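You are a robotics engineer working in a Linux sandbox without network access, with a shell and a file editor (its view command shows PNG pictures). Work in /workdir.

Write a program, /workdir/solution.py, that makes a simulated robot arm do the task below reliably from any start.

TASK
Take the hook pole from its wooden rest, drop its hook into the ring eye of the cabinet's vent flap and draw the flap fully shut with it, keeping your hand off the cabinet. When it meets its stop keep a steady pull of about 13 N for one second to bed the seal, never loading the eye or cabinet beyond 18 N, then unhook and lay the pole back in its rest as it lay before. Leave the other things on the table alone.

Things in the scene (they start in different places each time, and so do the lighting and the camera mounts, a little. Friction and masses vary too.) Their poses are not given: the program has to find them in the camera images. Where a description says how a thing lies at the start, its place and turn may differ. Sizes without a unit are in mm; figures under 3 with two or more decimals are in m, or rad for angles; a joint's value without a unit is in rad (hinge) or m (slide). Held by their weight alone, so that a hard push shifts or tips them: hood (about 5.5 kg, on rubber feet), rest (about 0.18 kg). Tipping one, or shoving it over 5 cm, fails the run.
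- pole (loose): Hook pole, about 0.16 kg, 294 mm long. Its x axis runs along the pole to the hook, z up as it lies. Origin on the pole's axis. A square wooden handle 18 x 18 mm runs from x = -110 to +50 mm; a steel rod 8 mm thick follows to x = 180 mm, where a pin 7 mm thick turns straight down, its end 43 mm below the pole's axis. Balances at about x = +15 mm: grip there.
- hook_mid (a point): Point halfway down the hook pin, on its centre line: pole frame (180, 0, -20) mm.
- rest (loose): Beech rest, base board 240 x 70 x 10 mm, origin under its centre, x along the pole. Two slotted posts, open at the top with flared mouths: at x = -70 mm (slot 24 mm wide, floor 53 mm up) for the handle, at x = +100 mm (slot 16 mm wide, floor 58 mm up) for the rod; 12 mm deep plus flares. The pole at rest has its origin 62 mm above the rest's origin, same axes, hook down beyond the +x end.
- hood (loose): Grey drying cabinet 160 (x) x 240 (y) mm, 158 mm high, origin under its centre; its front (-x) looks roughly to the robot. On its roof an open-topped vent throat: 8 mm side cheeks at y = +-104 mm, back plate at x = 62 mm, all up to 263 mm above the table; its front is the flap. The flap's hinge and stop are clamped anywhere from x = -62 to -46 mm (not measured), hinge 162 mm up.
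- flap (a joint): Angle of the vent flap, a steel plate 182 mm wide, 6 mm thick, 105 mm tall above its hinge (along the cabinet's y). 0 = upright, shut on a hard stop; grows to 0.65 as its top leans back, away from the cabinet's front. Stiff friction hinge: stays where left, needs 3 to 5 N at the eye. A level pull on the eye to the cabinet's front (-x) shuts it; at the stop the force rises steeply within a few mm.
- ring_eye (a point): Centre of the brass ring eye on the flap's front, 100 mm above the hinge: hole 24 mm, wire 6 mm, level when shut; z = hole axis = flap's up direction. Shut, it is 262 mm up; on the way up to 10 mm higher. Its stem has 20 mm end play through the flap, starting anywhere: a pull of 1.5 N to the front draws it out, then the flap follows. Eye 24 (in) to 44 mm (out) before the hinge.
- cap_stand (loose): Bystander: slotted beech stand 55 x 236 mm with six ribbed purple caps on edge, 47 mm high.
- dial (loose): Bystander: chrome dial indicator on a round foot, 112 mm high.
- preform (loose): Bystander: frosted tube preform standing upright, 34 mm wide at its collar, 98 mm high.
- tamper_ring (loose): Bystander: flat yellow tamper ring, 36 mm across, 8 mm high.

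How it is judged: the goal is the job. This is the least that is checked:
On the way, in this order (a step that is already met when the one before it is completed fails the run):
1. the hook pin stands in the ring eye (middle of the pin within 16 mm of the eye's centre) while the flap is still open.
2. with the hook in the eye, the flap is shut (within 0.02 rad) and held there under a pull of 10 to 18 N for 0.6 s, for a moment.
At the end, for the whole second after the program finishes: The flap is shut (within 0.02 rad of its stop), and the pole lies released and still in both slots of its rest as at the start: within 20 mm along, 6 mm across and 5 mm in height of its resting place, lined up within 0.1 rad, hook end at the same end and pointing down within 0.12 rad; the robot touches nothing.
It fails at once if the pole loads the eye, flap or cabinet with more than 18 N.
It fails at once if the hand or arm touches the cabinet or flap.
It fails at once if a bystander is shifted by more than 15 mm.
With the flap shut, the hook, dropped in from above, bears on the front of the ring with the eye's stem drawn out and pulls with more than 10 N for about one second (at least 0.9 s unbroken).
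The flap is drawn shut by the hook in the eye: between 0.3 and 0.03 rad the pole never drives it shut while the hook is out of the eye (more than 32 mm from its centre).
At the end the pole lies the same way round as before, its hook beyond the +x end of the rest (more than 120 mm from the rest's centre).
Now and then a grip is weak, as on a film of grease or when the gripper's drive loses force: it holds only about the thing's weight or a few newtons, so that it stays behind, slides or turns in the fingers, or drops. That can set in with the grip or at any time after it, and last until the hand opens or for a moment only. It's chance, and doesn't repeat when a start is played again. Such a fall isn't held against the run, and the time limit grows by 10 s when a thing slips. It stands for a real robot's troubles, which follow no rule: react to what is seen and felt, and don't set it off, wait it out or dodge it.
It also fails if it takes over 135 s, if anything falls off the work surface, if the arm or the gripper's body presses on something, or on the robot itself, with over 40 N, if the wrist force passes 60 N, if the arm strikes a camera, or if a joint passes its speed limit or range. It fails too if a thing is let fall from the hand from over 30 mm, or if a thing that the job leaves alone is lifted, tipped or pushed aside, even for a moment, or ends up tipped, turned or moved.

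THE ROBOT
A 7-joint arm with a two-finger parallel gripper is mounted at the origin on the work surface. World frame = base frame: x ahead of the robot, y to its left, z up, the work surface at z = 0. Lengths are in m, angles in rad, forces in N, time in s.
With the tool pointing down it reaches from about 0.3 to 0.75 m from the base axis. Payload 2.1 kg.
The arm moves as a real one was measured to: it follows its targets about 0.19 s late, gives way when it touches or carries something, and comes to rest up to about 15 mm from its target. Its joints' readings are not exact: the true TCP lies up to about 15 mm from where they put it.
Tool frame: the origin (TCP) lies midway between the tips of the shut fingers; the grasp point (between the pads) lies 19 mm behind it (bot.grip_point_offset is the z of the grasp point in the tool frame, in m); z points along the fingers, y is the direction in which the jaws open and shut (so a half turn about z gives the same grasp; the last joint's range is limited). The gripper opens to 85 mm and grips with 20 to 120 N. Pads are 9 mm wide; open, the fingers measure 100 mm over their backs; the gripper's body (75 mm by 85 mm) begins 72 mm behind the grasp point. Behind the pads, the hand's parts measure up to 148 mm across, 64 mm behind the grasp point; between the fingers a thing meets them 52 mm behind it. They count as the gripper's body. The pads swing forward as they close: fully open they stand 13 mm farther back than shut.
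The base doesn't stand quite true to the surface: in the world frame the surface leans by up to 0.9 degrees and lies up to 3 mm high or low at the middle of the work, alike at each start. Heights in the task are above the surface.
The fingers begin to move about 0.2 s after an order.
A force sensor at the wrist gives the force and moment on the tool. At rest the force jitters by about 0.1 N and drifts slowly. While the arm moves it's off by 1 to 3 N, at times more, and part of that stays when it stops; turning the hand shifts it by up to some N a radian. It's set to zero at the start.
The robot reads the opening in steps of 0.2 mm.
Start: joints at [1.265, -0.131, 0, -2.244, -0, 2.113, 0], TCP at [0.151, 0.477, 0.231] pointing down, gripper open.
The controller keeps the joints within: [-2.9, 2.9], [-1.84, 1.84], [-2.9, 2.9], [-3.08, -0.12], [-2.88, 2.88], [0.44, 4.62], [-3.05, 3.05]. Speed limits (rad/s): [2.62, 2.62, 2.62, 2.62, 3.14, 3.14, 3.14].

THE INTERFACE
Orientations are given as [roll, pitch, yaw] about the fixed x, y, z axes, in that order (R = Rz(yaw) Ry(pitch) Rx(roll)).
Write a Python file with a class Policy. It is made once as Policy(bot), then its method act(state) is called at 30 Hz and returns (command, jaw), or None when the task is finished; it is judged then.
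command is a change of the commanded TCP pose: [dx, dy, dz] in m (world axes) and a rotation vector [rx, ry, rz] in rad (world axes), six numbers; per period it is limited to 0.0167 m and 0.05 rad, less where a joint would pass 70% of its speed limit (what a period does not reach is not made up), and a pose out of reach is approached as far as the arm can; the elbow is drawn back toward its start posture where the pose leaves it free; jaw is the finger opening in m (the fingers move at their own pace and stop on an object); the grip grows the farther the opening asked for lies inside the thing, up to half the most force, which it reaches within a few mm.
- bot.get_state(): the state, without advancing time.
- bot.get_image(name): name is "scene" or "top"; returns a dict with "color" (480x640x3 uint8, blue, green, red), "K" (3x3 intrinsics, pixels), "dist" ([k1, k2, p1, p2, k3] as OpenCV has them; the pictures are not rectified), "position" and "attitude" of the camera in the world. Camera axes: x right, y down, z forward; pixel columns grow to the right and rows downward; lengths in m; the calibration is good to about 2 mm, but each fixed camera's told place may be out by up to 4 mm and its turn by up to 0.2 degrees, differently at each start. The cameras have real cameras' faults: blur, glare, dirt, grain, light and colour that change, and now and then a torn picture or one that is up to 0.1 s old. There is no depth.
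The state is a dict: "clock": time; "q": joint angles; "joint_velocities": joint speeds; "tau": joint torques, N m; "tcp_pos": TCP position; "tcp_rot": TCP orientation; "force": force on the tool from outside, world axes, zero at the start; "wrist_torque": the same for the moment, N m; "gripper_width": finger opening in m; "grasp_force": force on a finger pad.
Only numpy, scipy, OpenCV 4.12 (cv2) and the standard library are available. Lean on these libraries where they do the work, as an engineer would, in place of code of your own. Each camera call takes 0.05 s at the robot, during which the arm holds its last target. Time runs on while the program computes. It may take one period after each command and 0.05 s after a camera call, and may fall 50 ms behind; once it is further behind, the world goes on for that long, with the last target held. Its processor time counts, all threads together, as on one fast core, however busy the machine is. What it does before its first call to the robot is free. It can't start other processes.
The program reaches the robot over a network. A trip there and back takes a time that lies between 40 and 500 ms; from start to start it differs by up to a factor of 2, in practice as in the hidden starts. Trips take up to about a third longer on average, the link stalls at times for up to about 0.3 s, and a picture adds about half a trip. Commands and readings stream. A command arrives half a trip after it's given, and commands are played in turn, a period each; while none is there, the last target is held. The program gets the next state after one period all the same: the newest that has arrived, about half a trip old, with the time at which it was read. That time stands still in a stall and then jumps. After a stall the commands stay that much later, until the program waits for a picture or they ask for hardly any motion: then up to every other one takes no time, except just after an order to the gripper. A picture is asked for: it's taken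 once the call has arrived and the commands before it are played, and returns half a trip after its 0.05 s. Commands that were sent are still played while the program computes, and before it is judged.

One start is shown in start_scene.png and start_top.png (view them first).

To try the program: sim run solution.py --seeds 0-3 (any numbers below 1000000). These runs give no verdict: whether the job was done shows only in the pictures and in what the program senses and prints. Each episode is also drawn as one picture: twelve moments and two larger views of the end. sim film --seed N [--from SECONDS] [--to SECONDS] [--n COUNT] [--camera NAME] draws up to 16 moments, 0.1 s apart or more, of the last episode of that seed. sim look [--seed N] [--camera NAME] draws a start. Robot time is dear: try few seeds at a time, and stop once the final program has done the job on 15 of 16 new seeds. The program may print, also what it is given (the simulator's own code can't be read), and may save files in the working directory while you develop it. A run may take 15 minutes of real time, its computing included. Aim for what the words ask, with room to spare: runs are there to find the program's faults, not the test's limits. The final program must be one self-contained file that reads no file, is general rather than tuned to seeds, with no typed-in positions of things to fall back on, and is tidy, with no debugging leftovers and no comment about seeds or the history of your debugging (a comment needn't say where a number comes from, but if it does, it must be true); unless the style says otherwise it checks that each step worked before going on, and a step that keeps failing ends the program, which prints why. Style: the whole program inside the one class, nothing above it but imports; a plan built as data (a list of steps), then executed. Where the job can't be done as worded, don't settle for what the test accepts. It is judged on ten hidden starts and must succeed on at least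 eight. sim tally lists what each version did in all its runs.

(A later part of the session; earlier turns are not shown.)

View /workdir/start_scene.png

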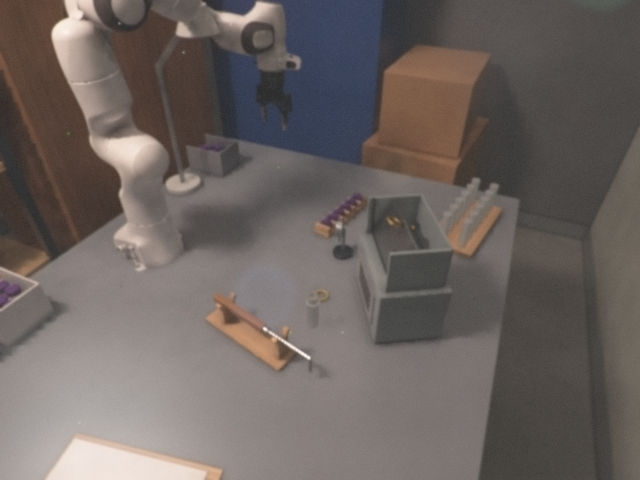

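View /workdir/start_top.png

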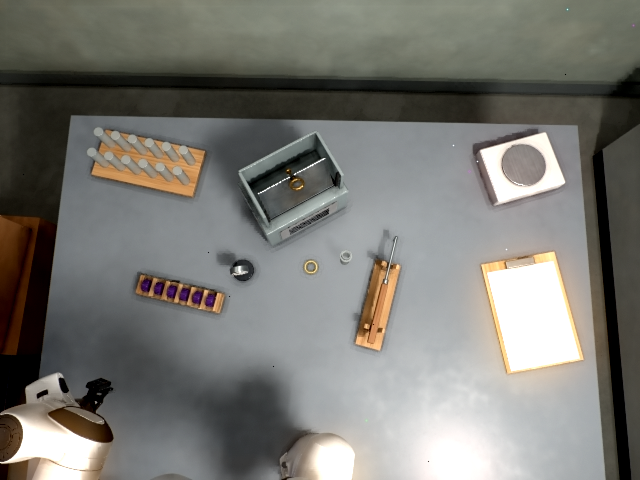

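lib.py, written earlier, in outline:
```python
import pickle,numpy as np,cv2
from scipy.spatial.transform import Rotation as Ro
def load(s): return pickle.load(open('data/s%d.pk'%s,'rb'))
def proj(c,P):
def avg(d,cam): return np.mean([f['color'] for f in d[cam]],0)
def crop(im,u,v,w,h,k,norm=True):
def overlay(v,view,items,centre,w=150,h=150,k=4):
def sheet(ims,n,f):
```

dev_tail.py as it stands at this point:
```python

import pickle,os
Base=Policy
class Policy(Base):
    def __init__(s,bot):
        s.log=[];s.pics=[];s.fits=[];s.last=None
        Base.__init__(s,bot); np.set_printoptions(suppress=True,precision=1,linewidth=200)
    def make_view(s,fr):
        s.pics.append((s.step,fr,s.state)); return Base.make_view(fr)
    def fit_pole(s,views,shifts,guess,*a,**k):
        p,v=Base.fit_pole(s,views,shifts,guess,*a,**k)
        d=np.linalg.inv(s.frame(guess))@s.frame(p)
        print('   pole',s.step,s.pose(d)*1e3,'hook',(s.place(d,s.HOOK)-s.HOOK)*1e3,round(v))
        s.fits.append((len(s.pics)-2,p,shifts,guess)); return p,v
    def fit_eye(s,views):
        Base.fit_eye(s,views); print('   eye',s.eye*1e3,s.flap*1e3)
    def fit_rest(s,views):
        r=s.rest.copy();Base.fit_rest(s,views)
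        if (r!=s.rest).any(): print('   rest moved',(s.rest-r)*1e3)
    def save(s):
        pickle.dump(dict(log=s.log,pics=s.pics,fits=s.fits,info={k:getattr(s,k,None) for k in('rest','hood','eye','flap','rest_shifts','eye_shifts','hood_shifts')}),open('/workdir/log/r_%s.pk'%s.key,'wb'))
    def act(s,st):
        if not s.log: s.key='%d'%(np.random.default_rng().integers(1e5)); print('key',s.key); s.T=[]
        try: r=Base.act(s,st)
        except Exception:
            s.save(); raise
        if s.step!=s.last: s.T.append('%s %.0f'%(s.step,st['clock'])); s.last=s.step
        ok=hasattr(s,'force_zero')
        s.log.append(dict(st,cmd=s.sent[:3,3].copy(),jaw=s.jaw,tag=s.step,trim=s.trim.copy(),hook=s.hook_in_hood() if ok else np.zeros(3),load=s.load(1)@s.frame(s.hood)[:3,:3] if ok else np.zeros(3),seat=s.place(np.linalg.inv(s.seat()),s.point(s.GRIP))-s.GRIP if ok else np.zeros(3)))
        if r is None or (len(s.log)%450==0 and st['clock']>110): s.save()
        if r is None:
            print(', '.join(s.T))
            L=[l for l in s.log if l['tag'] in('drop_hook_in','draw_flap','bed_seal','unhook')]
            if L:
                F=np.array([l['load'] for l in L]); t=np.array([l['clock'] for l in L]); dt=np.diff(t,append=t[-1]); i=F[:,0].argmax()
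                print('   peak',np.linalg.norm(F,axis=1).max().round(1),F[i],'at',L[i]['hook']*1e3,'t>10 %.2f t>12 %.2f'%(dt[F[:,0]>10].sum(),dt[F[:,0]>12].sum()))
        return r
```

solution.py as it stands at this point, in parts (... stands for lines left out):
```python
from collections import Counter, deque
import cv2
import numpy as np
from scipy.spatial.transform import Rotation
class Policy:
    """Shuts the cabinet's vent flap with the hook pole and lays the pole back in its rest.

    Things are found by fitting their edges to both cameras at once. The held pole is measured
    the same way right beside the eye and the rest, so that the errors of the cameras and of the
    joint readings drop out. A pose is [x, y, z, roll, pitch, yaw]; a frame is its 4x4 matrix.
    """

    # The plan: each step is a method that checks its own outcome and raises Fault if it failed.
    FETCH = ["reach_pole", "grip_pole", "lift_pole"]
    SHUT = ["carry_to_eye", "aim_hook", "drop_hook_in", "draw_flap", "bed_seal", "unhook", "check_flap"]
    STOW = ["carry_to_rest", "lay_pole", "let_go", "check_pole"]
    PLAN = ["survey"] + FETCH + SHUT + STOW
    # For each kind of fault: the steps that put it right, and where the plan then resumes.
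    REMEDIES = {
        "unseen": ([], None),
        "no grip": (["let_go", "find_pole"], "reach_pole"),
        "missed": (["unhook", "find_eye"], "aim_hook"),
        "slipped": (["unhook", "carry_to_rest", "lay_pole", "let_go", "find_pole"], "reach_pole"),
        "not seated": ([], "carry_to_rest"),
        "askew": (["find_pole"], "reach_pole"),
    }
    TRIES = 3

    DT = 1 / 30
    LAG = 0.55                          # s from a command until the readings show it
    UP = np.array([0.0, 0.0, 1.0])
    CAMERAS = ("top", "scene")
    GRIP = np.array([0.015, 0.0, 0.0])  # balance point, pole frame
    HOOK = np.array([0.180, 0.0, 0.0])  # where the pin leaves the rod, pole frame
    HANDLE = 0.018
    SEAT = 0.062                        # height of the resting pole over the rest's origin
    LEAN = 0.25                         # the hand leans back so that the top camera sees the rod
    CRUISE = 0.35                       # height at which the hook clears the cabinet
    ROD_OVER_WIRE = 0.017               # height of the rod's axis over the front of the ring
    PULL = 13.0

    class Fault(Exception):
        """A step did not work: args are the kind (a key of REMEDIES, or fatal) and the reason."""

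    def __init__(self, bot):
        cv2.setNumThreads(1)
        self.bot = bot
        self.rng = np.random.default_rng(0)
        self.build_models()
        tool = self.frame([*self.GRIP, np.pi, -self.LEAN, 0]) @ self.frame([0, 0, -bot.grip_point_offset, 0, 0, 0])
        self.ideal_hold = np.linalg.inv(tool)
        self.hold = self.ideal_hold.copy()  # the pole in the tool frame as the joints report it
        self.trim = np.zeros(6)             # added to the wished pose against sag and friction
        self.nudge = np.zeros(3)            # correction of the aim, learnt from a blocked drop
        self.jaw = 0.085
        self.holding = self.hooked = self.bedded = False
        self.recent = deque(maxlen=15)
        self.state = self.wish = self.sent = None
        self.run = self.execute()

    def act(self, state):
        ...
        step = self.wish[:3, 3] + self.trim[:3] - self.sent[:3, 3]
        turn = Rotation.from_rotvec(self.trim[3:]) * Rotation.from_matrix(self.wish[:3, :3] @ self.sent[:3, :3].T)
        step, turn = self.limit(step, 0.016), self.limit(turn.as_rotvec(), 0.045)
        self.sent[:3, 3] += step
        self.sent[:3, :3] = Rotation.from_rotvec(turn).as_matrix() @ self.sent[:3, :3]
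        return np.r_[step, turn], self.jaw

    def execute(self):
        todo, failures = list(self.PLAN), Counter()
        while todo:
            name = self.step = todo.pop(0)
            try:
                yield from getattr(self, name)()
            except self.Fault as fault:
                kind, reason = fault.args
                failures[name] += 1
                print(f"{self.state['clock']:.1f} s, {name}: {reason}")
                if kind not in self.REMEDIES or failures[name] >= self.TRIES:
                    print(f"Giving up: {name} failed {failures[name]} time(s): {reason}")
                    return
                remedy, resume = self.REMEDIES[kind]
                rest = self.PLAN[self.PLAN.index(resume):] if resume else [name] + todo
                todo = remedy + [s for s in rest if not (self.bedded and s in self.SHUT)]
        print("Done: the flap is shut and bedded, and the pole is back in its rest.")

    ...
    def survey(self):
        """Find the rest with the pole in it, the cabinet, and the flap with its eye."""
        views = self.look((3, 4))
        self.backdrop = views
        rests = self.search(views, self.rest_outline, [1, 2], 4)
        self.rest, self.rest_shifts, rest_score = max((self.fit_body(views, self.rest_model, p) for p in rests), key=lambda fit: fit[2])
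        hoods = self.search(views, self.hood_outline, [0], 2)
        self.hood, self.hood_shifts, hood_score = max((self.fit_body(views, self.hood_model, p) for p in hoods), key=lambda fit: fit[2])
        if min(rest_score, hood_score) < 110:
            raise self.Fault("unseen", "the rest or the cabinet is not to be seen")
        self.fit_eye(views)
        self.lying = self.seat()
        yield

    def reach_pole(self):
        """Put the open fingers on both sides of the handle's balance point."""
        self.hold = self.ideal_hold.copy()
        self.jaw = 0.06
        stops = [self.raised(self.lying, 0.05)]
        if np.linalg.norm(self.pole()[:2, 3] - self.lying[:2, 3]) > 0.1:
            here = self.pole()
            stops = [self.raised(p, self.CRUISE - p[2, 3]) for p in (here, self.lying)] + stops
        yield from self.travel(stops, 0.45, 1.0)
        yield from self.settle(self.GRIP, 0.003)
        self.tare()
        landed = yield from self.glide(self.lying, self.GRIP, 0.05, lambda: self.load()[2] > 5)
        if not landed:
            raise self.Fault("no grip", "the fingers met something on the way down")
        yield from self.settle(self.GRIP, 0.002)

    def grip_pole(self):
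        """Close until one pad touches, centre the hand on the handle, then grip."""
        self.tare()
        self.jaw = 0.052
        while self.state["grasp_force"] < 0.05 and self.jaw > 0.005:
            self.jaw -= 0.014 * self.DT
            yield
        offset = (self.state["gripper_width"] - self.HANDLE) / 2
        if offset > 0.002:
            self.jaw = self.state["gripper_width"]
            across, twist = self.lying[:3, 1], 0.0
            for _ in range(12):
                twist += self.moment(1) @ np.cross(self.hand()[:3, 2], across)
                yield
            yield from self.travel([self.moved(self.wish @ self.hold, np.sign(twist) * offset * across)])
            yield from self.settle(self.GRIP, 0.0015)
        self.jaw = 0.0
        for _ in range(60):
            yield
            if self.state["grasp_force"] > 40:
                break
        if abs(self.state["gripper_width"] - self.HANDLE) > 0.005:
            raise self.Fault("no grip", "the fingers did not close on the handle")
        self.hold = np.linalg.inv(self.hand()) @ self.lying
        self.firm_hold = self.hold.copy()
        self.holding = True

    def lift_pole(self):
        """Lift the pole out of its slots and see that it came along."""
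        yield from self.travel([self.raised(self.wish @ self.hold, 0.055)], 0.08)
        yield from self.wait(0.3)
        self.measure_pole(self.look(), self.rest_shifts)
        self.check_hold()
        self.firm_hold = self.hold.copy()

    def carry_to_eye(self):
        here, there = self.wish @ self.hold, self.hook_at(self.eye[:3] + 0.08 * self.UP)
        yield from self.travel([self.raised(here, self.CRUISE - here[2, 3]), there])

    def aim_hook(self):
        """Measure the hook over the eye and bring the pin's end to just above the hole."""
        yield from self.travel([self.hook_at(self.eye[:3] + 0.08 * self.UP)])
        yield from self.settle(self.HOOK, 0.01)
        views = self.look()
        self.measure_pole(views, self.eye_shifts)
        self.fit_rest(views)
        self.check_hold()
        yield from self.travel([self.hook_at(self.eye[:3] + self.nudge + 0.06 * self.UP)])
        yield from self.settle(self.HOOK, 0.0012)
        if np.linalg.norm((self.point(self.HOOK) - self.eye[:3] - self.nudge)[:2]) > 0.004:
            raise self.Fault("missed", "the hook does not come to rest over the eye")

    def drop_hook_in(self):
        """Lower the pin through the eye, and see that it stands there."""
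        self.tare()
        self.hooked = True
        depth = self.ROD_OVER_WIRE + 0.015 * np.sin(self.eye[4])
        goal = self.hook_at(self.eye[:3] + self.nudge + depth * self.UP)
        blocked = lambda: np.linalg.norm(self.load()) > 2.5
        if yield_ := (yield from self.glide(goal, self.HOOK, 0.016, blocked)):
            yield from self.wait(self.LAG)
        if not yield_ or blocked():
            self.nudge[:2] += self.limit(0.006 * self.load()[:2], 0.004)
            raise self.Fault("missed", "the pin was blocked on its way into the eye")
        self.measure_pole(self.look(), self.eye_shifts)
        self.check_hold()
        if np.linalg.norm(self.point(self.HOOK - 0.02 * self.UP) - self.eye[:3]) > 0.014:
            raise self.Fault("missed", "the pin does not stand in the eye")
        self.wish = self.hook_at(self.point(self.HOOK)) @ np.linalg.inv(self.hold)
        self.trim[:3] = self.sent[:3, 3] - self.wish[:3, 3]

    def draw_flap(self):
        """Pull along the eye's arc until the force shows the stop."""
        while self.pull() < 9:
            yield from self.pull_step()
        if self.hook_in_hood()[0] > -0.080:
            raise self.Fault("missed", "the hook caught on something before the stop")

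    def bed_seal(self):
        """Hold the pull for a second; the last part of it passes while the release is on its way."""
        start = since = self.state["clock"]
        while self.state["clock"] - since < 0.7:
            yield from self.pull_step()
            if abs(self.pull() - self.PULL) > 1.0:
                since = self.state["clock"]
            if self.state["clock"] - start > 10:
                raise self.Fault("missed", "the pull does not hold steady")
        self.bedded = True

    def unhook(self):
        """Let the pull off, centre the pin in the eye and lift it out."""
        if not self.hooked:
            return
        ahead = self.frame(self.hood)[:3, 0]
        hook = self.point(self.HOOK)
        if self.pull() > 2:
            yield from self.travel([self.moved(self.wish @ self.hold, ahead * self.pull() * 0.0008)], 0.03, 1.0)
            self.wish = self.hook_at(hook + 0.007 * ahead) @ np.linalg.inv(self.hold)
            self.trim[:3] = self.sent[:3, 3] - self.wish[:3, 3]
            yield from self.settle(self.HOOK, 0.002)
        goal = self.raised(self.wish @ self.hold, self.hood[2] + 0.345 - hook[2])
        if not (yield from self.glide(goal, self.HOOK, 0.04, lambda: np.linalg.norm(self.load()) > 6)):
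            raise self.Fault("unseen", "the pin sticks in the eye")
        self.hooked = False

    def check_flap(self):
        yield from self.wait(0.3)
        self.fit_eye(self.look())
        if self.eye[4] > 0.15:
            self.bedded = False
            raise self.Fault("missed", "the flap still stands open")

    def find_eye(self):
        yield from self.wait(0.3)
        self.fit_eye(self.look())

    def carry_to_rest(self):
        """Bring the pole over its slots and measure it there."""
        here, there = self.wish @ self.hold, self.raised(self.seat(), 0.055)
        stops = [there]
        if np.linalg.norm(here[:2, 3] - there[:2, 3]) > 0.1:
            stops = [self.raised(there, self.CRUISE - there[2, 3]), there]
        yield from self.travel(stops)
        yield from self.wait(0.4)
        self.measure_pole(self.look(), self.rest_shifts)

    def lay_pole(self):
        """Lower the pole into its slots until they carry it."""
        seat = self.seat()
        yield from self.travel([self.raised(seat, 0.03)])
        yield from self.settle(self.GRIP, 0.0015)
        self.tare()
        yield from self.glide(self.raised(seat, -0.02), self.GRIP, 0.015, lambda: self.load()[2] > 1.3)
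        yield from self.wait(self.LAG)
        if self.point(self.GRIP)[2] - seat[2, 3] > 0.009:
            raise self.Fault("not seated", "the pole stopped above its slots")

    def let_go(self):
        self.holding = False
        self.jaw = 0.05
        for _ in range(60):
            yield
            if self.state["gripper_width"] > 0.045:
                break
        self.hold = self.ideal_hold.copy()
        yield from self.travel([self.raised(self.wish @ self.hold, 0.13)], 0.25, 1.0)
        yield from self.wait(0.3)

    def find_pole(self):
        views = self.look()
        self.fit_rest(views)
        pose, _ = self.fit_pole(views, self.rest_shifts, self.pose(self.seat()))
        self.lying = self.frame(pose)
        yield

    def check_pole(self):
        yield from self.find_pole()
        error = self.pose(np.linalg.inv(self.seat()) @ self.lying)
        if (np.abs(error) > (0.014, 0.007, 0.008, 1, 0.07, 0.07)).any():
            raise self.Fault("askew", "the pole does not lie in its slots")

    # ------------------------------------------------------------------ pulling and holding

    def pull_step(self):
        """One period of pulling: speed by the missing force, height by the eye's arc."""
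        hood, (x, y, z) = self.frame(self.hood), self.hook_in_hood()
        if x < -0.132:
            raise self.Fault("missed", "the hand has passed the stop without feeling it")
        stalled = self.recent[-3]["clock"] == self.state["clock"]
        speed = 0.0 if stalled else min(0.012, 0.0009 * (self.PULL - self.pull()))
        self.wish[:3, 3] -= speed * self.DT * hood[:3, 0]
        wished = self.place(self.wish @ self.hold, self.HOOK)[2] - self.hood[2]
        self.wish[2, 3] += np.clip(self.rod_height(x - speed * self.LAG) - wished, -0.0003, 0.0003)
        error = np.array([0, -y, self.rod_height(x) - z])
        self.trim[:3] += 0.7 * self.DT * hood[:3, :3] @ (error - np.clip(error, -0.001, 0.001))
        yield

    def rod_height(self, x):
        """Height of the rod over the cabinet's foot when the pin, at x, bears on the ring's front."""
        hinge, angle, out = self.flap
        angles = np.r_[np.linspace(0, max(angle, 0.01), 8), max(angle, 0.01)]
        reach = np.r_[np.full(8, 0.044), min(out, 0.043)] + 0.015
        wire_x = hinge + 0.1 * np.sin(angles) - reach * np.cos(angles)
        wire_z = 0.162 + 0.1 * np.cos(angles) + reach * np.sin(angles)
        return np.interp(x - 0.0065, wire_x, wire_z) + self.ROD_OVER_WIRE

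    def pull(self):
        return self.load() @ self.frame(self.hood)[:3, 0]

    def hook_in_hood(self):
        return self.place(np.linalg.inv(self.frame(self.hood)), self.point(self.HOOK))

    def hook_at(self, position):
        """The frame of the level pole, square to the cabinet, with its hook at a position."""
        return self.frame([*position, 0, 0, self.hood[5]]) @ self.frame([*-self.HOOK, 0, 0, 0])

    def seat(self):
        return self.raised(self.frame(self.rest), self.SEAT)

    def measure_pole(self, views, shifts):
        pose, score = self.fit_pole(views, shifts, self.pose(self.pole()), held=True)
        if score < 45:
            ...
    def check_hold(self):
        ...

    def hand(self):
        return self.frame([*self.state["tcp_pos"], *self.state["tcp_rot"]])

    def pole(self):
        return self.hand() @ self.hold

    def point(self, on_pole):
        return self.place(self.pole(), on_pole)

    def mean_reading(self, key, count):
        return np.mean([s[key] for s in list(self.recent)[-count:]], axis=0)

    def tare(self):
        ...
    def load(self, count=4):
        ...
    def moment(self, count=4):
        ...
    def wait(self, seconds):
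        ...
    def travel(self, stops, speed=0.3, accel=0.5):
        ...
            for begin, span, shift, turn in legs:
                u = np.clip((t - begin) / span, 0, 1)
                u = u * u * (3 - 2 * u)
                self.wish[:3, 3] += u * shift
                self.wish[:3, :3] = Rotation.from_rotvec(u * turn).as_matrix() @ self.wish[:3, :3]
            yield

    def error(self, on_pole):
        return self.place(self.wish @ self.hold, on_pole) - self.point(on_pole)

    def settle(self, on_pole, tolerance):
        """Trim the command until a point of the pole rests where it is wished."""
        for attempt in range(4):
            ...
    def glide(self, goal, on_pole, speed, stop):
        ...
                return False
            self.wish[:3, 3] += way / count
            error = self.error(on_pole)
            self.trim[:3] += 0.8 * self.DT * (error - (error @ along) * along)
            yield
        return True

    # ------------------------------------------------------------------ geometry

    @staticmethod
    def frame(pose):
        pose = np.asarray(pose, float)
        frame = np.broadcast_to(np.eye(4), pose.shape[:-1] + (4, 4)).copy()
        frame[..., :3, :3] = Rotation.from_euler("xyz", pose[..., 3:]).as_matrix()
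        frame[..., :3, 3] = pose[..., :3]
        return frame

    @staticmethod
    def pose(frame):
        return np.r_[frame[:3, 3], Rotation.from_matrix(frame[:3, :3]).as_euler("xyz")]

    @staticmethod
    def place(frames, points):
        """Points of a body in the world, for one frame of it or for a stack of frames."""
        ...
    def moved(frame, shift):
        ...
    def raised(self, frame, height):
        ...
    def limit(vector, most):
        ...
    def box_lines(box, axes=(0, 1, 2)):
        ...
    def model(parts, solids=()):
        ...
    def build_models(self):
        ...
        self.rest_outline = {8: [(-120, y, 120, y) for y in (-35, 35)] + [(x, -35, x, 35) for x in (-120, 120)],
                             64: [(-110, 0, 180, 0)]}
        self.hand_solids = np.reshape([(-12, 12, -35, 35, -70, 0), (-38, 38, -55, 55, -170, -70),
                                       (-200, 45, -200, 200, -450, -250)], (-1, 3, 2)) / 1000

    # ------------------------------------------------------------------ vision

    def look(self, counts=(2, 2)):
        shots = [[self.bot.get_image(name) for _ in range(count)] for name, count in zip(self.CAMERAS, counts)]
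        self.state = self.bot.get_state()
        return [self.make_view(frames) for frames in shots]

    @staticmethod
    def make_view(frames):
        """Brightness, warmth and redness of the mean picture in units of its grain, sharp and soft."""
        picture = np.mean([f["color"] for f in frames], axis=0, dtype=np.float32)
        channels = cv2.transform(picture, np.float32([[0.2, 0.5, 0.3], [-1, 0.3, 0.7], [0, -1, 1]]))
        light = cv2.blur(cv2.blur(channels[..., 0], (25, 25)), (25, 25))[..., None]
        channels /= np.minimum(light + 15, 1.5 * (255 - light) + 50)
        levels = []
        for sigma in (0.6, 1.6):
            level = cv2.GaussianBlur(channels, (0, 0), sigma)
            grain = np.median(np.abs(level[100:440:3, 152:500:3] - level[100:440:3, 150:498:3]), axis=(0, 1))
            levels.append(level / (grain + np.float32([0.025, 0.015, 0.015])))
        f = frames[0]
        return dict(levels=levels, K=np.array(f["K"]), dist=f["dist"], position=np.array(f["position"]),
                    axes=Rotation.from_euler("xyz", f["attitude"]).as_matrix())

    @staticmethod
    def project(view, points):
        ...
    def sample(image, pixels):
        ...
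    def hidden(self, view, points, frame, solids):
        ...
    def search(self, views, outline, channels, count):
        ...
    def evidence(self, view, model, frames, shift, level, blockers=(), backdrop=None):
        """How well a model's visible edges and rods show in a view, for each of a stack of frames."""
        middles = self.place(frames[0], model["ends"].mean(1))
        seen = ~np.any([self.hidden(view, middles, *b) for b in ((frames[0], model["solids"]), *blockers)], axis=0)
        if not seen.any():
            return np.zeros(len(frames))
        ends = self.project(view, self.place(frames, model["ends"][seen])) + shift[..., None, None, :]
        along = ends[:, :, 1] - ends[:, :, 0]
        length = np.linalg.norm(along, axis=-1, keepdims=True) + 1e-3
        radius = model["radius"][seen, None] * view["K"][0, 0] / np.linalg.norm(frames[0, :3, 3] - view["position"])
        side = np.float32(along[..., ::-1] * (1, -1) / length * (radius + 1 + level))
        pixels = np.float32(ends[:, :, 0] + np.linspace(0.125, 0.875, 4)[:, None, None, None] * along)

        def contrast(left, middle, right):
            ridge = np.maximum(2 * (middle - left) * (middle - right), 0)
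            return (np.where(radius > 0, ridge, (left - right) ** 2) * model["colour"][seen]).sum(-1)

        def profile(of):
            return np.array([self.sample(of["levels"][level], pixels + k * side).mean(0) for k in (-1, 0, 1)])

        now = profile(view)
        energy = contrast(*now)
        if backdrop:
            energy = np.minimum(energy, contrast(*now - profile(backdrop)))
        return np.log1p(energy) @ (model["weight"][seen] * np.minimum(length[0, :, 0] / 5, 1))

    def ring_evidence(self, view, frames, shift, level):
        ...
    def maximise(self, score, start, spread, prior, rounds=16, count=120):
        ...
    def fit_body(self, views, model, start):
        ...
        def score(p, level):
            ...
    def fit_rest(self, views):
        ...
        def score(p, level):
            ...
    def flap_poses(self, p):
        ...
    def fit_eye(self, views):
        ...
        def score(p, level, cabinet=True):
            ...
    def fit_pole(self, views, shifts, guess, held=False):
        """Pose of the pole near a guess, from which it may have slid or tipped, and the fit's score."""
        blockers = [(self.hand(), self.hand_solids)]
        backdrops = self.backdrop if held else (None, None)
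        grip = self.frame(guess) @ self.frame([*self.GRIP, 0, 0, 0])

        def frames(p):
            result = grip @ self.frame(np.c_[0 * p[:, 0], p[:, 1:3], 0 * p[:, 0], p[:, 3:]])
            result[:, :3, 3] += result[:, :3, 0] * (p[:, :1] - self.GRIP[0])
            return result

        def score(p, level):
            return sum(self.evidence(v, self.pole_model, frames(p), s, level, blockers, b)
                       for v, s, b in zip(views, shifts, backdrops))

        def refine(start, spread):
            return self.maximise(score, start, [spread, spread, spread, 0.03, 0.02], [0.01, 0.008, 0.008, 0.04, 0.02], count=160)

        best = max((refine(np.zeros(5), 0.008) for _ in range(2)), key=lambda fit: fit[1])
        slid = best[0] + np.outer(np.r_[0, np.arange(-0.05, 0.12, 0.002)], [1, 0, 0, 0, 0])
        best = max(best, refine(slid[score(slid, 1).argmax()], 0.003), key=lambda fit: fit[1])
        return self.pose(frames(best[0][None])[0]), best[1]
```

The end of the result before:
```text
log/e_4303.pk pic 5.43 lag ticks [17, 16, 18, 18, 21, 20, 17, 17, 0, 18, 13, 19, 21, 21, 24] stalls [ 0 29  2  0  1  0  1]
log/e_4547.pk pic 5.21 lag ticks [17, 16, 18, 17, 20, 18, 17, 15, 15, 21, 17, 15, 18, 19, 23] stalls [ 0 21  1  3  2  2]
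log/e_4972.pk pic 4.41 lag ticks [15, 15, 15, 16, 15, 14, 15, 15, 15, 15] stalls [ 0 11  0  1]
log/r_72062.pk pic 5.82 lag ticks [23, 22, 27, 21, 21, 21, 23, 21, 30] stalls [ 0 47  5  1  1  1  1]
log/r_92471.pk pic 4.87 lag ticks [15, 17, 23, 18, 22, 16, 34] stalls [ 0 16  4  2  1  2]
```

```bash
cd /workdir; cat > t6.py <<'E'
from lib import *
import glob,sys
np.set_printoptions(suppress=True,precision=1,linewidth=200)
src=open('solution.py').read()
class B: grip_point_offset=-.0187
def variant(kind,pitch):
    s=src.replace("[0.01, 0.008, 0.008, 0.04, 0.02]","[0.01, 0.008, 0.008, %f, 0.012]"%pitch)
    if kind:
        s=s.replace("def contrast(left, middle, right):","def contrast(left, ml, mr, right):").replace("np.maximum(2 * (middle - left) * (middle - right), 0)","2*np.abs((ml - left) * (mr - right))")
        s=s.replace("(radius + 1 + level))","(radius*%f + 1 + level))"%kind[1]).replace("for k in (-1, 0, 1)","for k in (-1, -%f, %f, 1)"%(kind[0],kind[0]))
    n={}; exec(s,n); return n['Policy'](B())
def cases():
    for f in sorted(glob.glob('log/*.pk')):
        d=pickle.load(open(f,'rb')); I=d['info']
        if '/e_' in f:
            P=[(t,[fr['top'],fr['scene']],st) for t,fr,st in d['pics']]
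            yield f,P[0][1],[(P[3],I['rest'][1]),(P[6],I['rest'][1])]
            yield f,P[0][1],[(P[4],I['rs']),(P[5],I['rs'])]
        else:
            p=d['pics']; P=[(p[i][0],[p[i][1],p[i+1][1]],p[i][2]) for i in range(0,len(p),2)]
            yield f,P[0][1],[(x,I['rest_shifts']) for x in P if x[0] in('lift_pole','carry_to_rest')]
            yield f,P[0][1],[(x,I['eye_shifts']) for x in P if x[0] in('aim_hook','drop_hook_in')]
C=list(cases())
for kind,pitch in ((None,.04),(None,.012),((.3,1),.012),((.3,1.3),.012),((.2,1.3),.012)):
    v=variant(kind,pitch); S=[]; Pp=[];sc=[]
    for f,bg,obs in C:
        v.backdrop=[v.make_view(x) for x in bg]; H=[]
        for (t,fr,st),sh in obs:
            v.state=st; g=v.hand()@v.ideal_hold
            p,s=v.fit_pole([v.make_view(x) for x in fr],sh,v.pose(g),True)
            D=np.linalg.inv(g)@v.frame(p); H.append(np.r_[v.place(D,v.HOOK)-v.HOOK,v.pose(D)[4]]*1e3); sc.append(s)
        S.append(np.std(H,0,ddof=1)); Pp+=[h[3] for h in H]
    print(kind,pitch,np.sqrt(np.mean(np.square(S),0)),'pitch rms',np.sqrt(np.mean(np.square(Pp))).round(1),np.mean(sc).round())
E
python3 t6.py
```

```text
None 0.04 [ 0.8  1.2  1.7 11.3] pitch rms 19.4 146.0
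None 0.012 [0.9 1.2 1.4 5.6] pitch rms 11.0 146.0
(0.3, 1) 0.012 [0.7 0.9 1.5 4.4] pitch rms 10.4 141.0
(0.3, 1.3) 0.012 [0.9 1.2 2.3 5.7] pitch rms 10.3 142.0
(0.2, 1.3) 0.012 [1.  1.1 1.9 4.6] pitch rms 10.8 148.0
```

```bash
cd /workdir; python3 - <<'E'
s=open('solution.py').read()
def rep(a,b):
    global s
    assert s.count(a)==1,a
    s=s.replace(a,b)
def section(a,b,new):
    global s
    i,j=s.index(a),s.index(b); s=s[:i]+new+s[j:]
rep("def contrast(left, middle, right):","def contrast(left, mid_left, mid_right, right):")
rep("np.maximum(2 * (middle - left) * (middle - right), 0)","2 * np.abs((mid_left - left) * (mid_right - right))")
rep("for k in (-1, 0, 1)","for k in (-1, -0.3, 0.3, 1)")
section("    # The plan:","    DT = 1",'''    # The plan: each step is a method that checks its own outcome and raises Fault if it failed.
    FETCH = ["reach_pole", "grip_pole", "lift_pole"]
    SHUT = ["carry_to_eye", "aim_hook", "drop_hook_in", "draw_flap", "bed_seal", "unhook"]
    STOW = ["carry_to_rest", "lay_pole", "let_go", "check_pole"]
    PLAN = ["survey"] + FETCH + SHUT + STOW
    # For each kind of fault: the steps that put it right, and where the plan then resumes.
    REMEDIES = {
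        "unseen": ([], None),
        "no grip": (["let_go", "find_pole"], "reach_pole"),
        "missed": (["unhook"], "aim_hook"),
        "open": ([], "carry_to_eye"),
        "slipped": (["unhook", "carry_to_rest", "lay_pole", "let_go", "find_pole"], "reach_pole"),
        "not seated": ([], "carry_to_rest"),
        "askew": ([], "reach_pole"),
    }
    TRIES = 3

''')
rep("    LAG = 0.55                          # s from a command until the readings show it\n","")
rep("    PULL = 13.0\n","    PULL = 13.0\n    STIFFNESS = 550.0                   # N/m by which the arm gives way to the pull\n")
section("        self.holding = self.hooked","    def execute",'''        self.holding = self.hooked = self.disturbed = self.bedded = False
        self.recent = deque(maxlen=15)      # the latest readings
        self.history = deque(maxlen=60)     # the latest commanded frames of the hand
        self.picture_time = 0.5
        self.stall = self.backlog = 0.0
        self.state = self.wish = None
        self.run = self.execute()

    def act(self, state):
        self.stall = self.stall + self.DT if self.recent and state["clock"] == self.recent[-1]["clock"] else 0.0
        self.backlog = max(self.backlog, self.stall)
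        self.state = state
        self.recent.append(state)
        if self.wish is None:
            self.wish = self.hand()
            self.history.extend([self.hand()] * self.history.maxlen)
        if next(self.run, "done") == "done":
            return None
        sent = self.history[-1].copy()
        step = self.limit(self.wish[:3, 3] + self.trim[:3] - sent[:3, 3], 0.016)
        turn = Rotation.from_rotvec(self.trim[3:]) * Rotation.from_matrix(self.wish[:3, :3] @ sent[:3, :3].T)
        turn = self.limit(turn.as_rotvec(), 0.045)
        sent[:3, 3] += step
        sent[:3, :3] = Rotation.from_rotvec(turn).as_matrix() @ sent[:3, :3]
        self.history.append(sent)
        if np.linalg.norm(step) < 1e-4:
            self.backlog = max(0.0, self.backlog - 0.2 * self.DT)
        return np.r_[step, turn], self.jaw

''')
rep('''                yield from getattr(self, name)()
''','''                for _ in getattr(self, name)():
                    yield
                    self.watch_grip()
''')
section("    def reach_pole","    def rod_height",'''    def reach_pole(self):
        """Put the open fingers on both sides of the handle's balance point."""
        self.hold = self.ideal_hold.copy()
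        self.jaw = 0.06
        here, stops = self.wished(), [self.raised(self.lying, 0.05)]
        if np.linalg.norm(here[:2, 3] - self.lying[:2, 3]) > 0.1:
            stops = [self.raised(p, self.CRUISE - 0.03 - p[2, 3]) for p in (here, self.lying)] + stops
        yield from self.travel(stops, 0.5, 1.3)
        yield from self.wait(self.lag())
        self.tare()
        if not (yield from self.glide(self.lying, self.GRIP, 0.05, lambda: self.load()[2] > 5)):
            raise self.Fault("no grip", "the fingers met something on the way down")
        self.jaw = 0.052
        yield from self.settle(self.GRIP, 0.0025)

    def grip_pole(self):
        """Close until one pad touches, centre the hand on the handle, then grip."""
        self.tare()
        while self.state["grasp_force"] < 0.05 and self.jaw > 0.005:
            self.jaw -= 0.016 * self.DT
            yield
        offset = (self.state["gripper_width"] - self.HANDLE) / 2
        if offset > 0.0025:
            self.jaw = self.state["gripper_width"]
            across, twist = self.lying[:3, 1], 0.0
            for _ in range(10):
                twist += self.moment(1) @ np.cross(self.hand()[:3, 2], across)
                yield
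            yield from self.travel([self.moved(self.wished(), np.sign(twist) * offset * across)])
            yield from self.settle(self.GRIP, 0.002)
        self.jaw = 0.0
        for _ in range(50):
            yield
            if self.state["grasp_force"] > 40:
                break
        if abs(self.state["gripper_width"] - self.HANDLE) > 0.005:
            raise self.Fault("no grip", "the fingers did not close on the handle")
        self.hold = np.linalg.inv(self.hand()) @ self.lying
        self.firm_hold = self.hold.copy()
        self.holding = True

    def lift_pole(self):
        """Lift the pole out of its slots and see that it came along."""
        self.trim[2] += 0.008
        yield from self.travel([self.raised(self.wished(), 0.05)], 0.1)
        yield from self.wait(0.2)
        self.measure_pole(self.look((1, 2)), self.rest_shifts)
        self.check_hold()
        self.firm_hold = self.hold.copy()

    def carry_to_eye(self):
        here = self.wished()
        yield from self.travel([self.raised(here, self.CRUISE - here[2, 3]), self.hook_over_eye(0.08)])

    def aim_hook(self):
        """Measure the hook over the eye, and the eye too if it may have moved."""
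        yield from self.travel([self.hook_over_eye(0.08)])
        yield from self.wait(0.2)
        views = self.look()
        self.measure_pole(views, self.eye_shifts)
        self.check_hold()
        self.fit_rest(views)
        if self.disturbed:
            self.fit_eye(views)

    def drop_hook_in(self):
        """Centre the pin over the hole, lower it through, and see that it stands there."""
        def blocked():
            return np.linalg.norm(self.load()) > 2.5

        rim = 0.015 * np.sin(self.eye[4])
        yield from self.travel([self.hook_over_eye(0.075)])
        yield from self.glide(self.hook_over_eye(0.055 + rim), self.HOOK, 0.025)
        if not (yield from self.settle(self.HOOK, 0.0015, (1, 1, 0.3))):
            raise self.Fault("missed", "the hook does not come to rest over the eye")
        self.tare()
        self.hooked = self.disturbed = True
        through = yield from self.glide(self.hook_over_eye(self.ROD_OVER_WIRE + rim), self.HOOK, 0.022, blocked)
        yield from self.wait(0.2)
        if through:
            self.measure_pole(self.look((1, 2)), self.eye_shifts)
            yield from self.wait(0.1)
        if not through or blocked():
            self.nudge[:2] += self.limit(0.006 * self.load()[:2], 0.004)
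            raise self.Fault("missed", "the pin was blocked on its way into the eye")
        self.check_hold()
        miss = self.point(self.HOOK - 0.02 * self.UP) - self.eye[:3]
        if np.linalg.norm(miss[:2]) > 0.012 or miss[2] > 0.02:
            raise self.Fault("missed", "the pin does not stand in the eye")

    def draw_flap(self):
        """Pull along the eye's arc until the force shows the stop."""
        while self.pull() < 9:
            yield from self.pull_step()
        if self.hook_in_hood()[0] > -0.085:
            raise self.Fault("missed", "the hook caught on something before the stop")

    def bed_seal(self):
        """Hold the pull for a second; the last part of it passes while the release is on its way."""
        start = since = self.state["clock"]
        while self.state["clock"] - since < 0.7:
            yield from self.pull_step()
            if abs(self.pull() - self.PULL) > 1.0:
                since = self.state["clock"]
            if self.state["clock"] - start > 10:
                raise self.Fault("missed", "the pull does not hold steady")
        self.bedded = True

    def unhook(self):
        """Let the pull off, free the pin from the ring's front and lift it out."""
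        if not self.hooked:
            return
        if self.pull() > 1:
            ahead = self.frame(self.hood)[:3, 0]
            slack = self.hook_at(self.point(self.HOOK) + 0.004 * ahead)
            give = self.pull() / self.STIFFNESS + 0.004
            yield from self.travel([self.moved(self.wished(), give * ahead)], 0.06)
            self.rebase(self.moved(self.wished(), self.place(slack, self.HOOK) - self.place(self.wished(), self.HOOK)))
            yield from self.settle(self.HOOK, 0.003, (1, 1, 0.3))
        clear = self.raised(self.wished(), self.hood[2] + self.CRUISE - self.place(self.wished(), self.HOOK)[2])
        if not (yield from self.glide(clear, self.HOOK, 0.05, lambda: self.load()[2] < -5)):
            raise self.Fault("unseen", "the pin sticks in the eye")
        self.hooked = False

    def carry_to_rest(self):
        """Bring the pole over its slots, measure it there, and see that the flap has stayed shut."""
        here, there = self.wished(), self.raised(self.seat(), 0.055)
        stops = [there]
        if np.linalg.norm(here[:2, 3] - there[:2, 3]) > 0.1:
            stops = [self.raised(there, self.CRUISE - there[2, 3]), there]
        yield from self.travel(stops)
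        yield from self.wait(0.2)
        views = self.look()
        self.measure_pole(views, self.rest_shifts)
        if self.bedded:
            self.fit_eye(views)
            if self.eye[4] > 0.18:
                self.bedded = False
                raise self.Fault("open", "the flap stands open")

    def lay_pole(self):
        """Lower the pole into its slots until they carry it."""
        seat = self.seat()
        yield from self.travel([self.raised(seat, 0.05)])
        yield from self.glide(self.raised(seat, 0.034), self.GRIP, 0.03)
        yield from self.settle(self.GRIP, 0.002, (0.5, 1, 0.2))
        self.tare()

        def carried():
            return self.load()[2] > (1.2 if self.point(self.GRIP)[2] - seat[2, 3] < 0.007 else 3.5)

        yield from self.glide(self.raised(seat, -0.025), self.GRIP, 0.018, carried)
        yield from self.wait(self.lag())
        if self.point(self.GRIP)[2] - seat[2, 3] > 0.009:
            raise self.Fault("not seated", "the pole stopped above its slots")

    def let_go(self):
        self.holding = False
        self.jaw = 0.05
        for _ in range(60):
            yield
            if self.state["gripper_width"] > 0.03:
                break
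        self.hold = self.ideal_hold.copy()
        self.trim[2] = 0.0
        yield from self.travel([self.raised(self.wished(), 0.12)], 0.3, 1.3)

    def find_pole(self):
        views = self.look()
        self.fit_rest(views)
        pose, _ = self.fit_pole(views, self.rest_shifts, self.pose(self.seat()))
        self.lying = self.frame(pose)
        yield

    def check_pole(self):
        yield from self.find_pole()
        error = self.pose(np.linalg.inv(self.seat()) @ self.lying)
        if (np.abs(error) > (0.014, 0.007, 0.008, 1, 0.07, 0.07)).any():
            raise self.Fault("askew", "the pole does not lie in its slots")

    # ------------------------------------------------------------------ pulling and holding

    def watch_grip(self):
        if self.holding and self.state["gripper_width"] < 0.012:
            self.holding = False
            raise self.Fault("dropped", "the handle has left the fingers")

    def pull_step(self):
        """One period of pulling: speed by the force still missing, height by the eye's arc."""
        hood, (x, y, z) = self.frame(self.hood), self.hook_in_hood()
        if x < -0.132:
            raise self.Fault("missed", "the hand has passed the stop without feeling it")
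        coming = self.under_way(self.HOOK) @ hood[:3, :3]
        expected = self.pull() - self.STIFFNESS * coming[0]
        speed = np.clip(0.003 * (self.PULL - expected), -0.02, 0.011) if x < -0.07 else 0.018 * (self.pull() < 8)
        if self.stall < 0.1:
            self.wish[:3, 3] -= speed * self.DT * hood[:3, 0]
        ahead = x + coming[0] * (self.pull() < 7)
        error = np.array([0, -y - coming[1], self.rod_height(ahead) - z - coming[2]])
        self.wish[:3, 3] += 2.5 * self.DT * hood[:3, :3] @ (error - np.clip(error, -0.001, 0.001))
        yield

''')
rep("    def seat(self):",'''    def hook_over_eye(self, height):
        return self.hook_at(self.eye[:3] + self.nudge + height * self.UP)

    def seat(self):''')
rep("    def point(self, on_pole):",'''    def wished(self):
        return self.wish @ self.hold

    def lag(self):
        """The time from a command until the readings show it."""
        return self.picture_time + 0.1 + self.backlog

    def under_way(self, on_pole):
        """The shift of a point of the pole that has been commanded but does not show yet."""
        then = self.history[-1 - min(round(self.lag() / self.DT), len(self.history) - 1)]
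        return self.place(self.history[-1] @ self.hold, on_pole) - self.place(then @ self.hold, on_pole)

    def point(self, on_pole):''')
section("    def error(self, on_pole)","    # ------------------------------------------------------------------ geometry",'''    def rebase(self, pole):
        """Wish the pole to another place without changing the command."""
        shift = (pole @ np.linalg.inv(self.hold))[:3, 3] - self.wish[:3, 3]
        self.wish[:3, 3] += shift
        self.trim[:3] -= shift

    def servo(self, on_pole, free=np.zeros(3)):
        """Trim the command so that a point of the pole ends up as wished, except along `free`."""
        error = self.place(self.wished(), on_pole) - self.point(on_pole) - self.under_way(on_pole)
        self.trim[:3] += 3.0 * self.DT * self.limit(error - (error @ free) * free, 0.008)
        self.trim[:3] = self.limit(self.trim[:3], 0.04)

    def settle(self, on_pole, tolerance, weights=(1, 1, 1)):
        """Servo until a point of the pole rests where it is wished; False if it does not."""
        for _ in range(120):
            error = self.place(self.wished(), on_pole) - self.point(on_pole)
            errors = np.array([error, error - self.under_way(on_pole)]) @ self.wished()[:3, :3] * weights
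            miss = np.linalg.norm(errors, axis=1).max()
            if miss < tolerance:
                break
            self.servo(on_pole)
            yield
        return miss < 2.5 * tolerance

    def glide(self, goal, on_pole, speed, stop=bool):
        """Shift the pole straight to a goal, keeping a point of it on the line; False if stopped."""
        way = self.place(goal, on_pole) - self.place(self.wished(), on_pole)
        count = int(np.linalg.norm(way) / speed / self.DT) + 1
        for _ in range(count):
            if stop():
                return False
            self.servo(on_pole, way / (np.linalg.norm(way) + 1e-9))
            self.wish[:3, 3] += way / count
            yield
        return True

''')
section("    def look(","    @staticmethod\n    def make_view",'''    def look(self, counts=(2, 2)):
        shots, clocks = [], []
        for name, count in zip(self.CAMERAS, counts):
            shots.append([])
            for _ in range(count):
                shots[-1].append(self.bot.get_image(name))
                self.state = self.bot.get_state()
                clocks.append(self.state["clock"])
        if len(clocks) > 4:
            self.picture_time = np.median(np.diff(clocks))
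        self.backlog = 0.0
        self.history.extend([self.history[-1]] * self.history.maxlen)
        self.recent.clear()
        self.recent.append(self.state)
        return [self.make_view(frames) for frames in shots]

''')
rep("views = self.look((3, 4))","views = self.look((2, 4))")
section("        def refine(start, spread):","        return self.pose(frames(best",'''        def refine(start, spread):
            return self.maximise(score, start, [spread, spread, spread, 0.02, 0.015],
                                 [0.01, 0.008, 0.008, 0.012, 0.012], count=160)

        best = max((refine(np.zeros(5), 0.008) for _ in range(2)), key=lambda fit: fit[1])
        slid = best[0] + np.outer(np.r_[0, np.arange(-0.05, 0.12, 0.002)], [1, 0, 0, 0, 0])
        other = refine(slid[score(slid, 1).argmax()], 0.003)
        if other[1] > 1.1 * best[1]:
            best = other
''')
open('solution.py','w').write(s)
t=open('dev_tail.py').read()
t=t.replace("s.sent[:3,3]","s.history[-1][:3,3]").replace("trim=s.trim.copy(),","trim=s.trim.copy(),holding=s.holding,")
t=t.replace("            L=[l for","            print('   lag',round(s.picture_time,2),'min grasp',min([l['grasp_force'] for l in s.log if l['holding']]+[99]))\n            L=[l for")
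open('dev_tail.py','w').write(t)
E
cat solution.py dev_tail.py > dev.py; time sim run dev.py --seeds 6-9
```

```text
seed 6: ran (72.39 s, 4.53 s of it while the program computed)
  peaks (forces smoothed over 0.04 s; joint_speed as a share of its limit): {'wrist_N': 12.67, 'joint_speed': 0.34}
  printed:
    key 75721
       eye [639.5 132.3 266.1   0.  521.6  56.4] [-47.8 521.6  39.3]
       pole lift_pole [ 3.4 -1.   2.5  0.   2.6  0.2] hook [ 3.4 -1.   2. ] 74
       pole aim_hook [ 3.9  3.5 -3.5  0.  10.5 -6.9] hook [ 3.8  2.2 -5.4] 134
       pole drop_hook_in [ -0.5  -1.1  -3.9  -0.  -12.6   6.6] hook [-0.5  0.1 -1.7] 118
       pole carry_to_rest [-7.1 -1.6  6.  -0.  -2.1 -2.8] hook [-7.1 -2.2  6.4] 71
       eye [579.8 128.7 265.    0.  139.1  59.6] [-61.3 139.1  44.8]
       pole check_pole [-0.9  5.1 -8.6  0.  -1.3  0.4] hook [-0.9  5.2 -8.3] 103
    51.2 s, check_pole: the pole does not lie in its slots
       pole lift_pole [-4.8 -2.8  9.3 -0.  -1.1 -4.3] hook [-4.8 -3.6  9.5] 67
       pole carry_to_rest [13.4  0.9 -1.1 -0.   0.4  2.6] hook [13.4  1.4 -1.2] 69
       eye [579.9 128.7 265.    0.  140.1  59.8] [-61.4 140.1  44.7]
       pole check_pole [ 0.7 -3.1  1.7  0.  -2.  -5.3] hook [ 0.7 -4.1  2. ] 114
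    Done: the flap is shut and bedded, and the pole is back in its rest.
    survey 0, reach_pole 5, grip_pole 10, lift_pole 13, carry_to_eye 14, aim_hook 18, drop_hook_in 19, draw_flap 26, bed_seal 32, unhook 34, carry_to_rest 37, lay_pole 40, let_go 47, check_pole 49, reach_pole 51, grip_pole 54, lift_pole 58, carry_to_rest 59, lay_pole 61, let_go 68, check_pole 69
       lag 0.39 min grasp 46.529887828687606
       peak 12.9 [12.8  0.9 -0.9] at [-101.7    1.   282.5] t>10 2.67 t>12 1.47
seed 7: ran (64.76 s, 3.6 s of it while the program computed)
  peaks (forces smoothed over 0.04 s; joint_speed as a share of its limit): {'wrist_N': 12.85, 'joint_speed': 0.4}
  printed:
    key 43772
       eye [ 645.8  190.3  270.9   -0.   334.3 -376.5] [-51.9 334.3  45.2]
       pole lift_pole [-0.3  0.2 -3.6 -0.   3.  13.1] hook [-0.3  2.5 -4.1] 99
       pole aim_hook [  5.5 -11.    3.7  -0.   -2.2  -0.4] hook [  5.5 -11.    4.1] 152
       pole drop_hook_in [-2.9 -2.7  1.7 -0.  -0.5 -2.5] hook [-2.9 -3.2  1.8] 139
       pole carry_to_rest [-2.3 11.7 -3.1  0.   3.2  3.4] hook [-2.3 12.3 -3.7] 93
       eye [ 606.   205.   262.6   -0.    22.8 -367.4] [-61.6  22.8  45. ]
       pole check_pole [  4.5   1.1   0.1  -0.    7.4 -18.5] hook [ 4.5 -2.2 -1.3] 122
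    Done: the flap is shut and bedded, and the pole is back in its rest.
    survey 0, reach_pole 5, grip_pole 11, lift_pole 17, carry_to_eye 18, aim_hook 24, drop_hook_in 24, draw_flap 33, bed_seal 39, unhook 42, carry_to_rest 47, lay_pole 51, let_go 59, check_pole 61
       lag 0.55 min grasp 58.282125504388205
       peak 12.6 [12.5  0.1 -2. ] at [-114.3   -0.4  281. ] t>10 2.60 t>12 1.31
seed 8: ran (65.9 s, 3.28 s of it while the program computed)
  peaks (forces smoothed over 0.04 s; joint_speed as a share of its limit): {'wrist_N': 12.99, 'joint_speed': 0.35}
  printed:
    key 38755
       eye [590.5 255.2 265.7   0.  527.7 538. ] [-53.4 527.7  36.5]
       pole lift_pole [-0.1  1.8 -2.5  0.  -4.7 -6.1] hook [-0.1  0.7 -1.7] 127
       pole aim_hook [-0.9  1.2  5.1  0.  14.5 -5.5] hook [-1.   0.2  2.5] 205
       pole drop_hook_in [-0.5  0.9 -0.5 -0.   2.5 -4. ] hook [-0.5  0.1 -1. ] 183
       pole carry_to_rest [-4.1 -3.3 -2.1 -0.  -1.5  5.3] hook [-4.1 -2.3 -1.8] 130
       eye [537.  223.5 259.    0.  -42.5 536.2] [-49.6 -42.5  43.1]
       pole check_pole [  8.   -0.9   2.4   0.   -1.4 -13.8] hook [ 8.  -3.3  2.6] 157
    Done: the flap is shut and bedded, and the pole is back in its rest.
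    survey 0, reach_pole 6, grip_pole 14, lift_pole 19, carry_to_eye 20, aim_hook 26, drop_hook_in 26, draw_flap 35, bed_seal 42, unhook 44, carry_to_rest 47, lay_pole 51, let_go 59, check_pole 61
       lag 0.69 min grasp 58.41618211972673
       peak 12.8 [12.7  0.6 -1.6] at [-103.5   -1.2  283.9] t>10 2.76 t>12 1.55
seed 9: ran (54.87 s, 3.7 s of it while the program computed)
  peaks (forces smoothed over 0.04 s; joint_speed as a share of its limit): {'wrist_N': 13.06, 'joint_speed': 0.4}
  printed:
    key 40873
       eye [686.1  81.3 267.    0.  542.1 424.6] [-51.2 542.1  41.9]
       pole lift_pole [-0.1  2.8 -2.6  0.   0.2  5.1] hook [-0.1  3.7 -2.7] 127
       pole aim_hook [ 4.   0.7 -2.3  0.   1.7  2.2] hook [ 4.   1.1 -2.6] 148
       pole drop_hook_in [ -1.7  -0.7   2.9   0.  -10.5   7.2] hook [-1.7  0.6  4.8] 136
       pole carry_to_rest [-5.5 -0.7 -1.2 -0.  -0.8 -1.4] hook [-5.5 -0.9 -1.1] 131
       eye [631.   55.7 263.    0.   85.  431.7] [-61.2  85.   43.6]
       rest moved [ 2.1 -0.2  0.   0.   0.   9. ]
       pole check_pole [-1.1 -0.4 -2.9  0.   0.3 -7.1] hook [-1.1 -1.7 -3. ] 140
    Done: the flap is shut and bedded, and the pole is back in its rest.
    survey 0, reach_pole 5, grip_pole 11, lift_pole 14, carry_to_eye 15, aim_hook 20, drop_hook_in 21, draw_flap 28, bed_seal 34, unhook 36, carry_to_rest 40, lay_pole 43, let_go 50, check_pole 52
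       lag 0.39 min grasp 58.363345410452894
       peak 12.8 [12.6  0.7 -1.2] at [-107.4   -1.1  281.6] t>10 2.61 t>12 1.63
seed 6 drawn, picture: /workdir/pics/film_23_6.png
seed 7 drawn, picture: /workdir/pics/film_23_7.png
seed 8 drawn, picture: /workdir/pics/film_23_8.png
seed 9 drawn, picture: /workdir/pics/film_23_9.png
4 run

real	2m0.484s
user	0m0.036s
sys	0m0.010s
```

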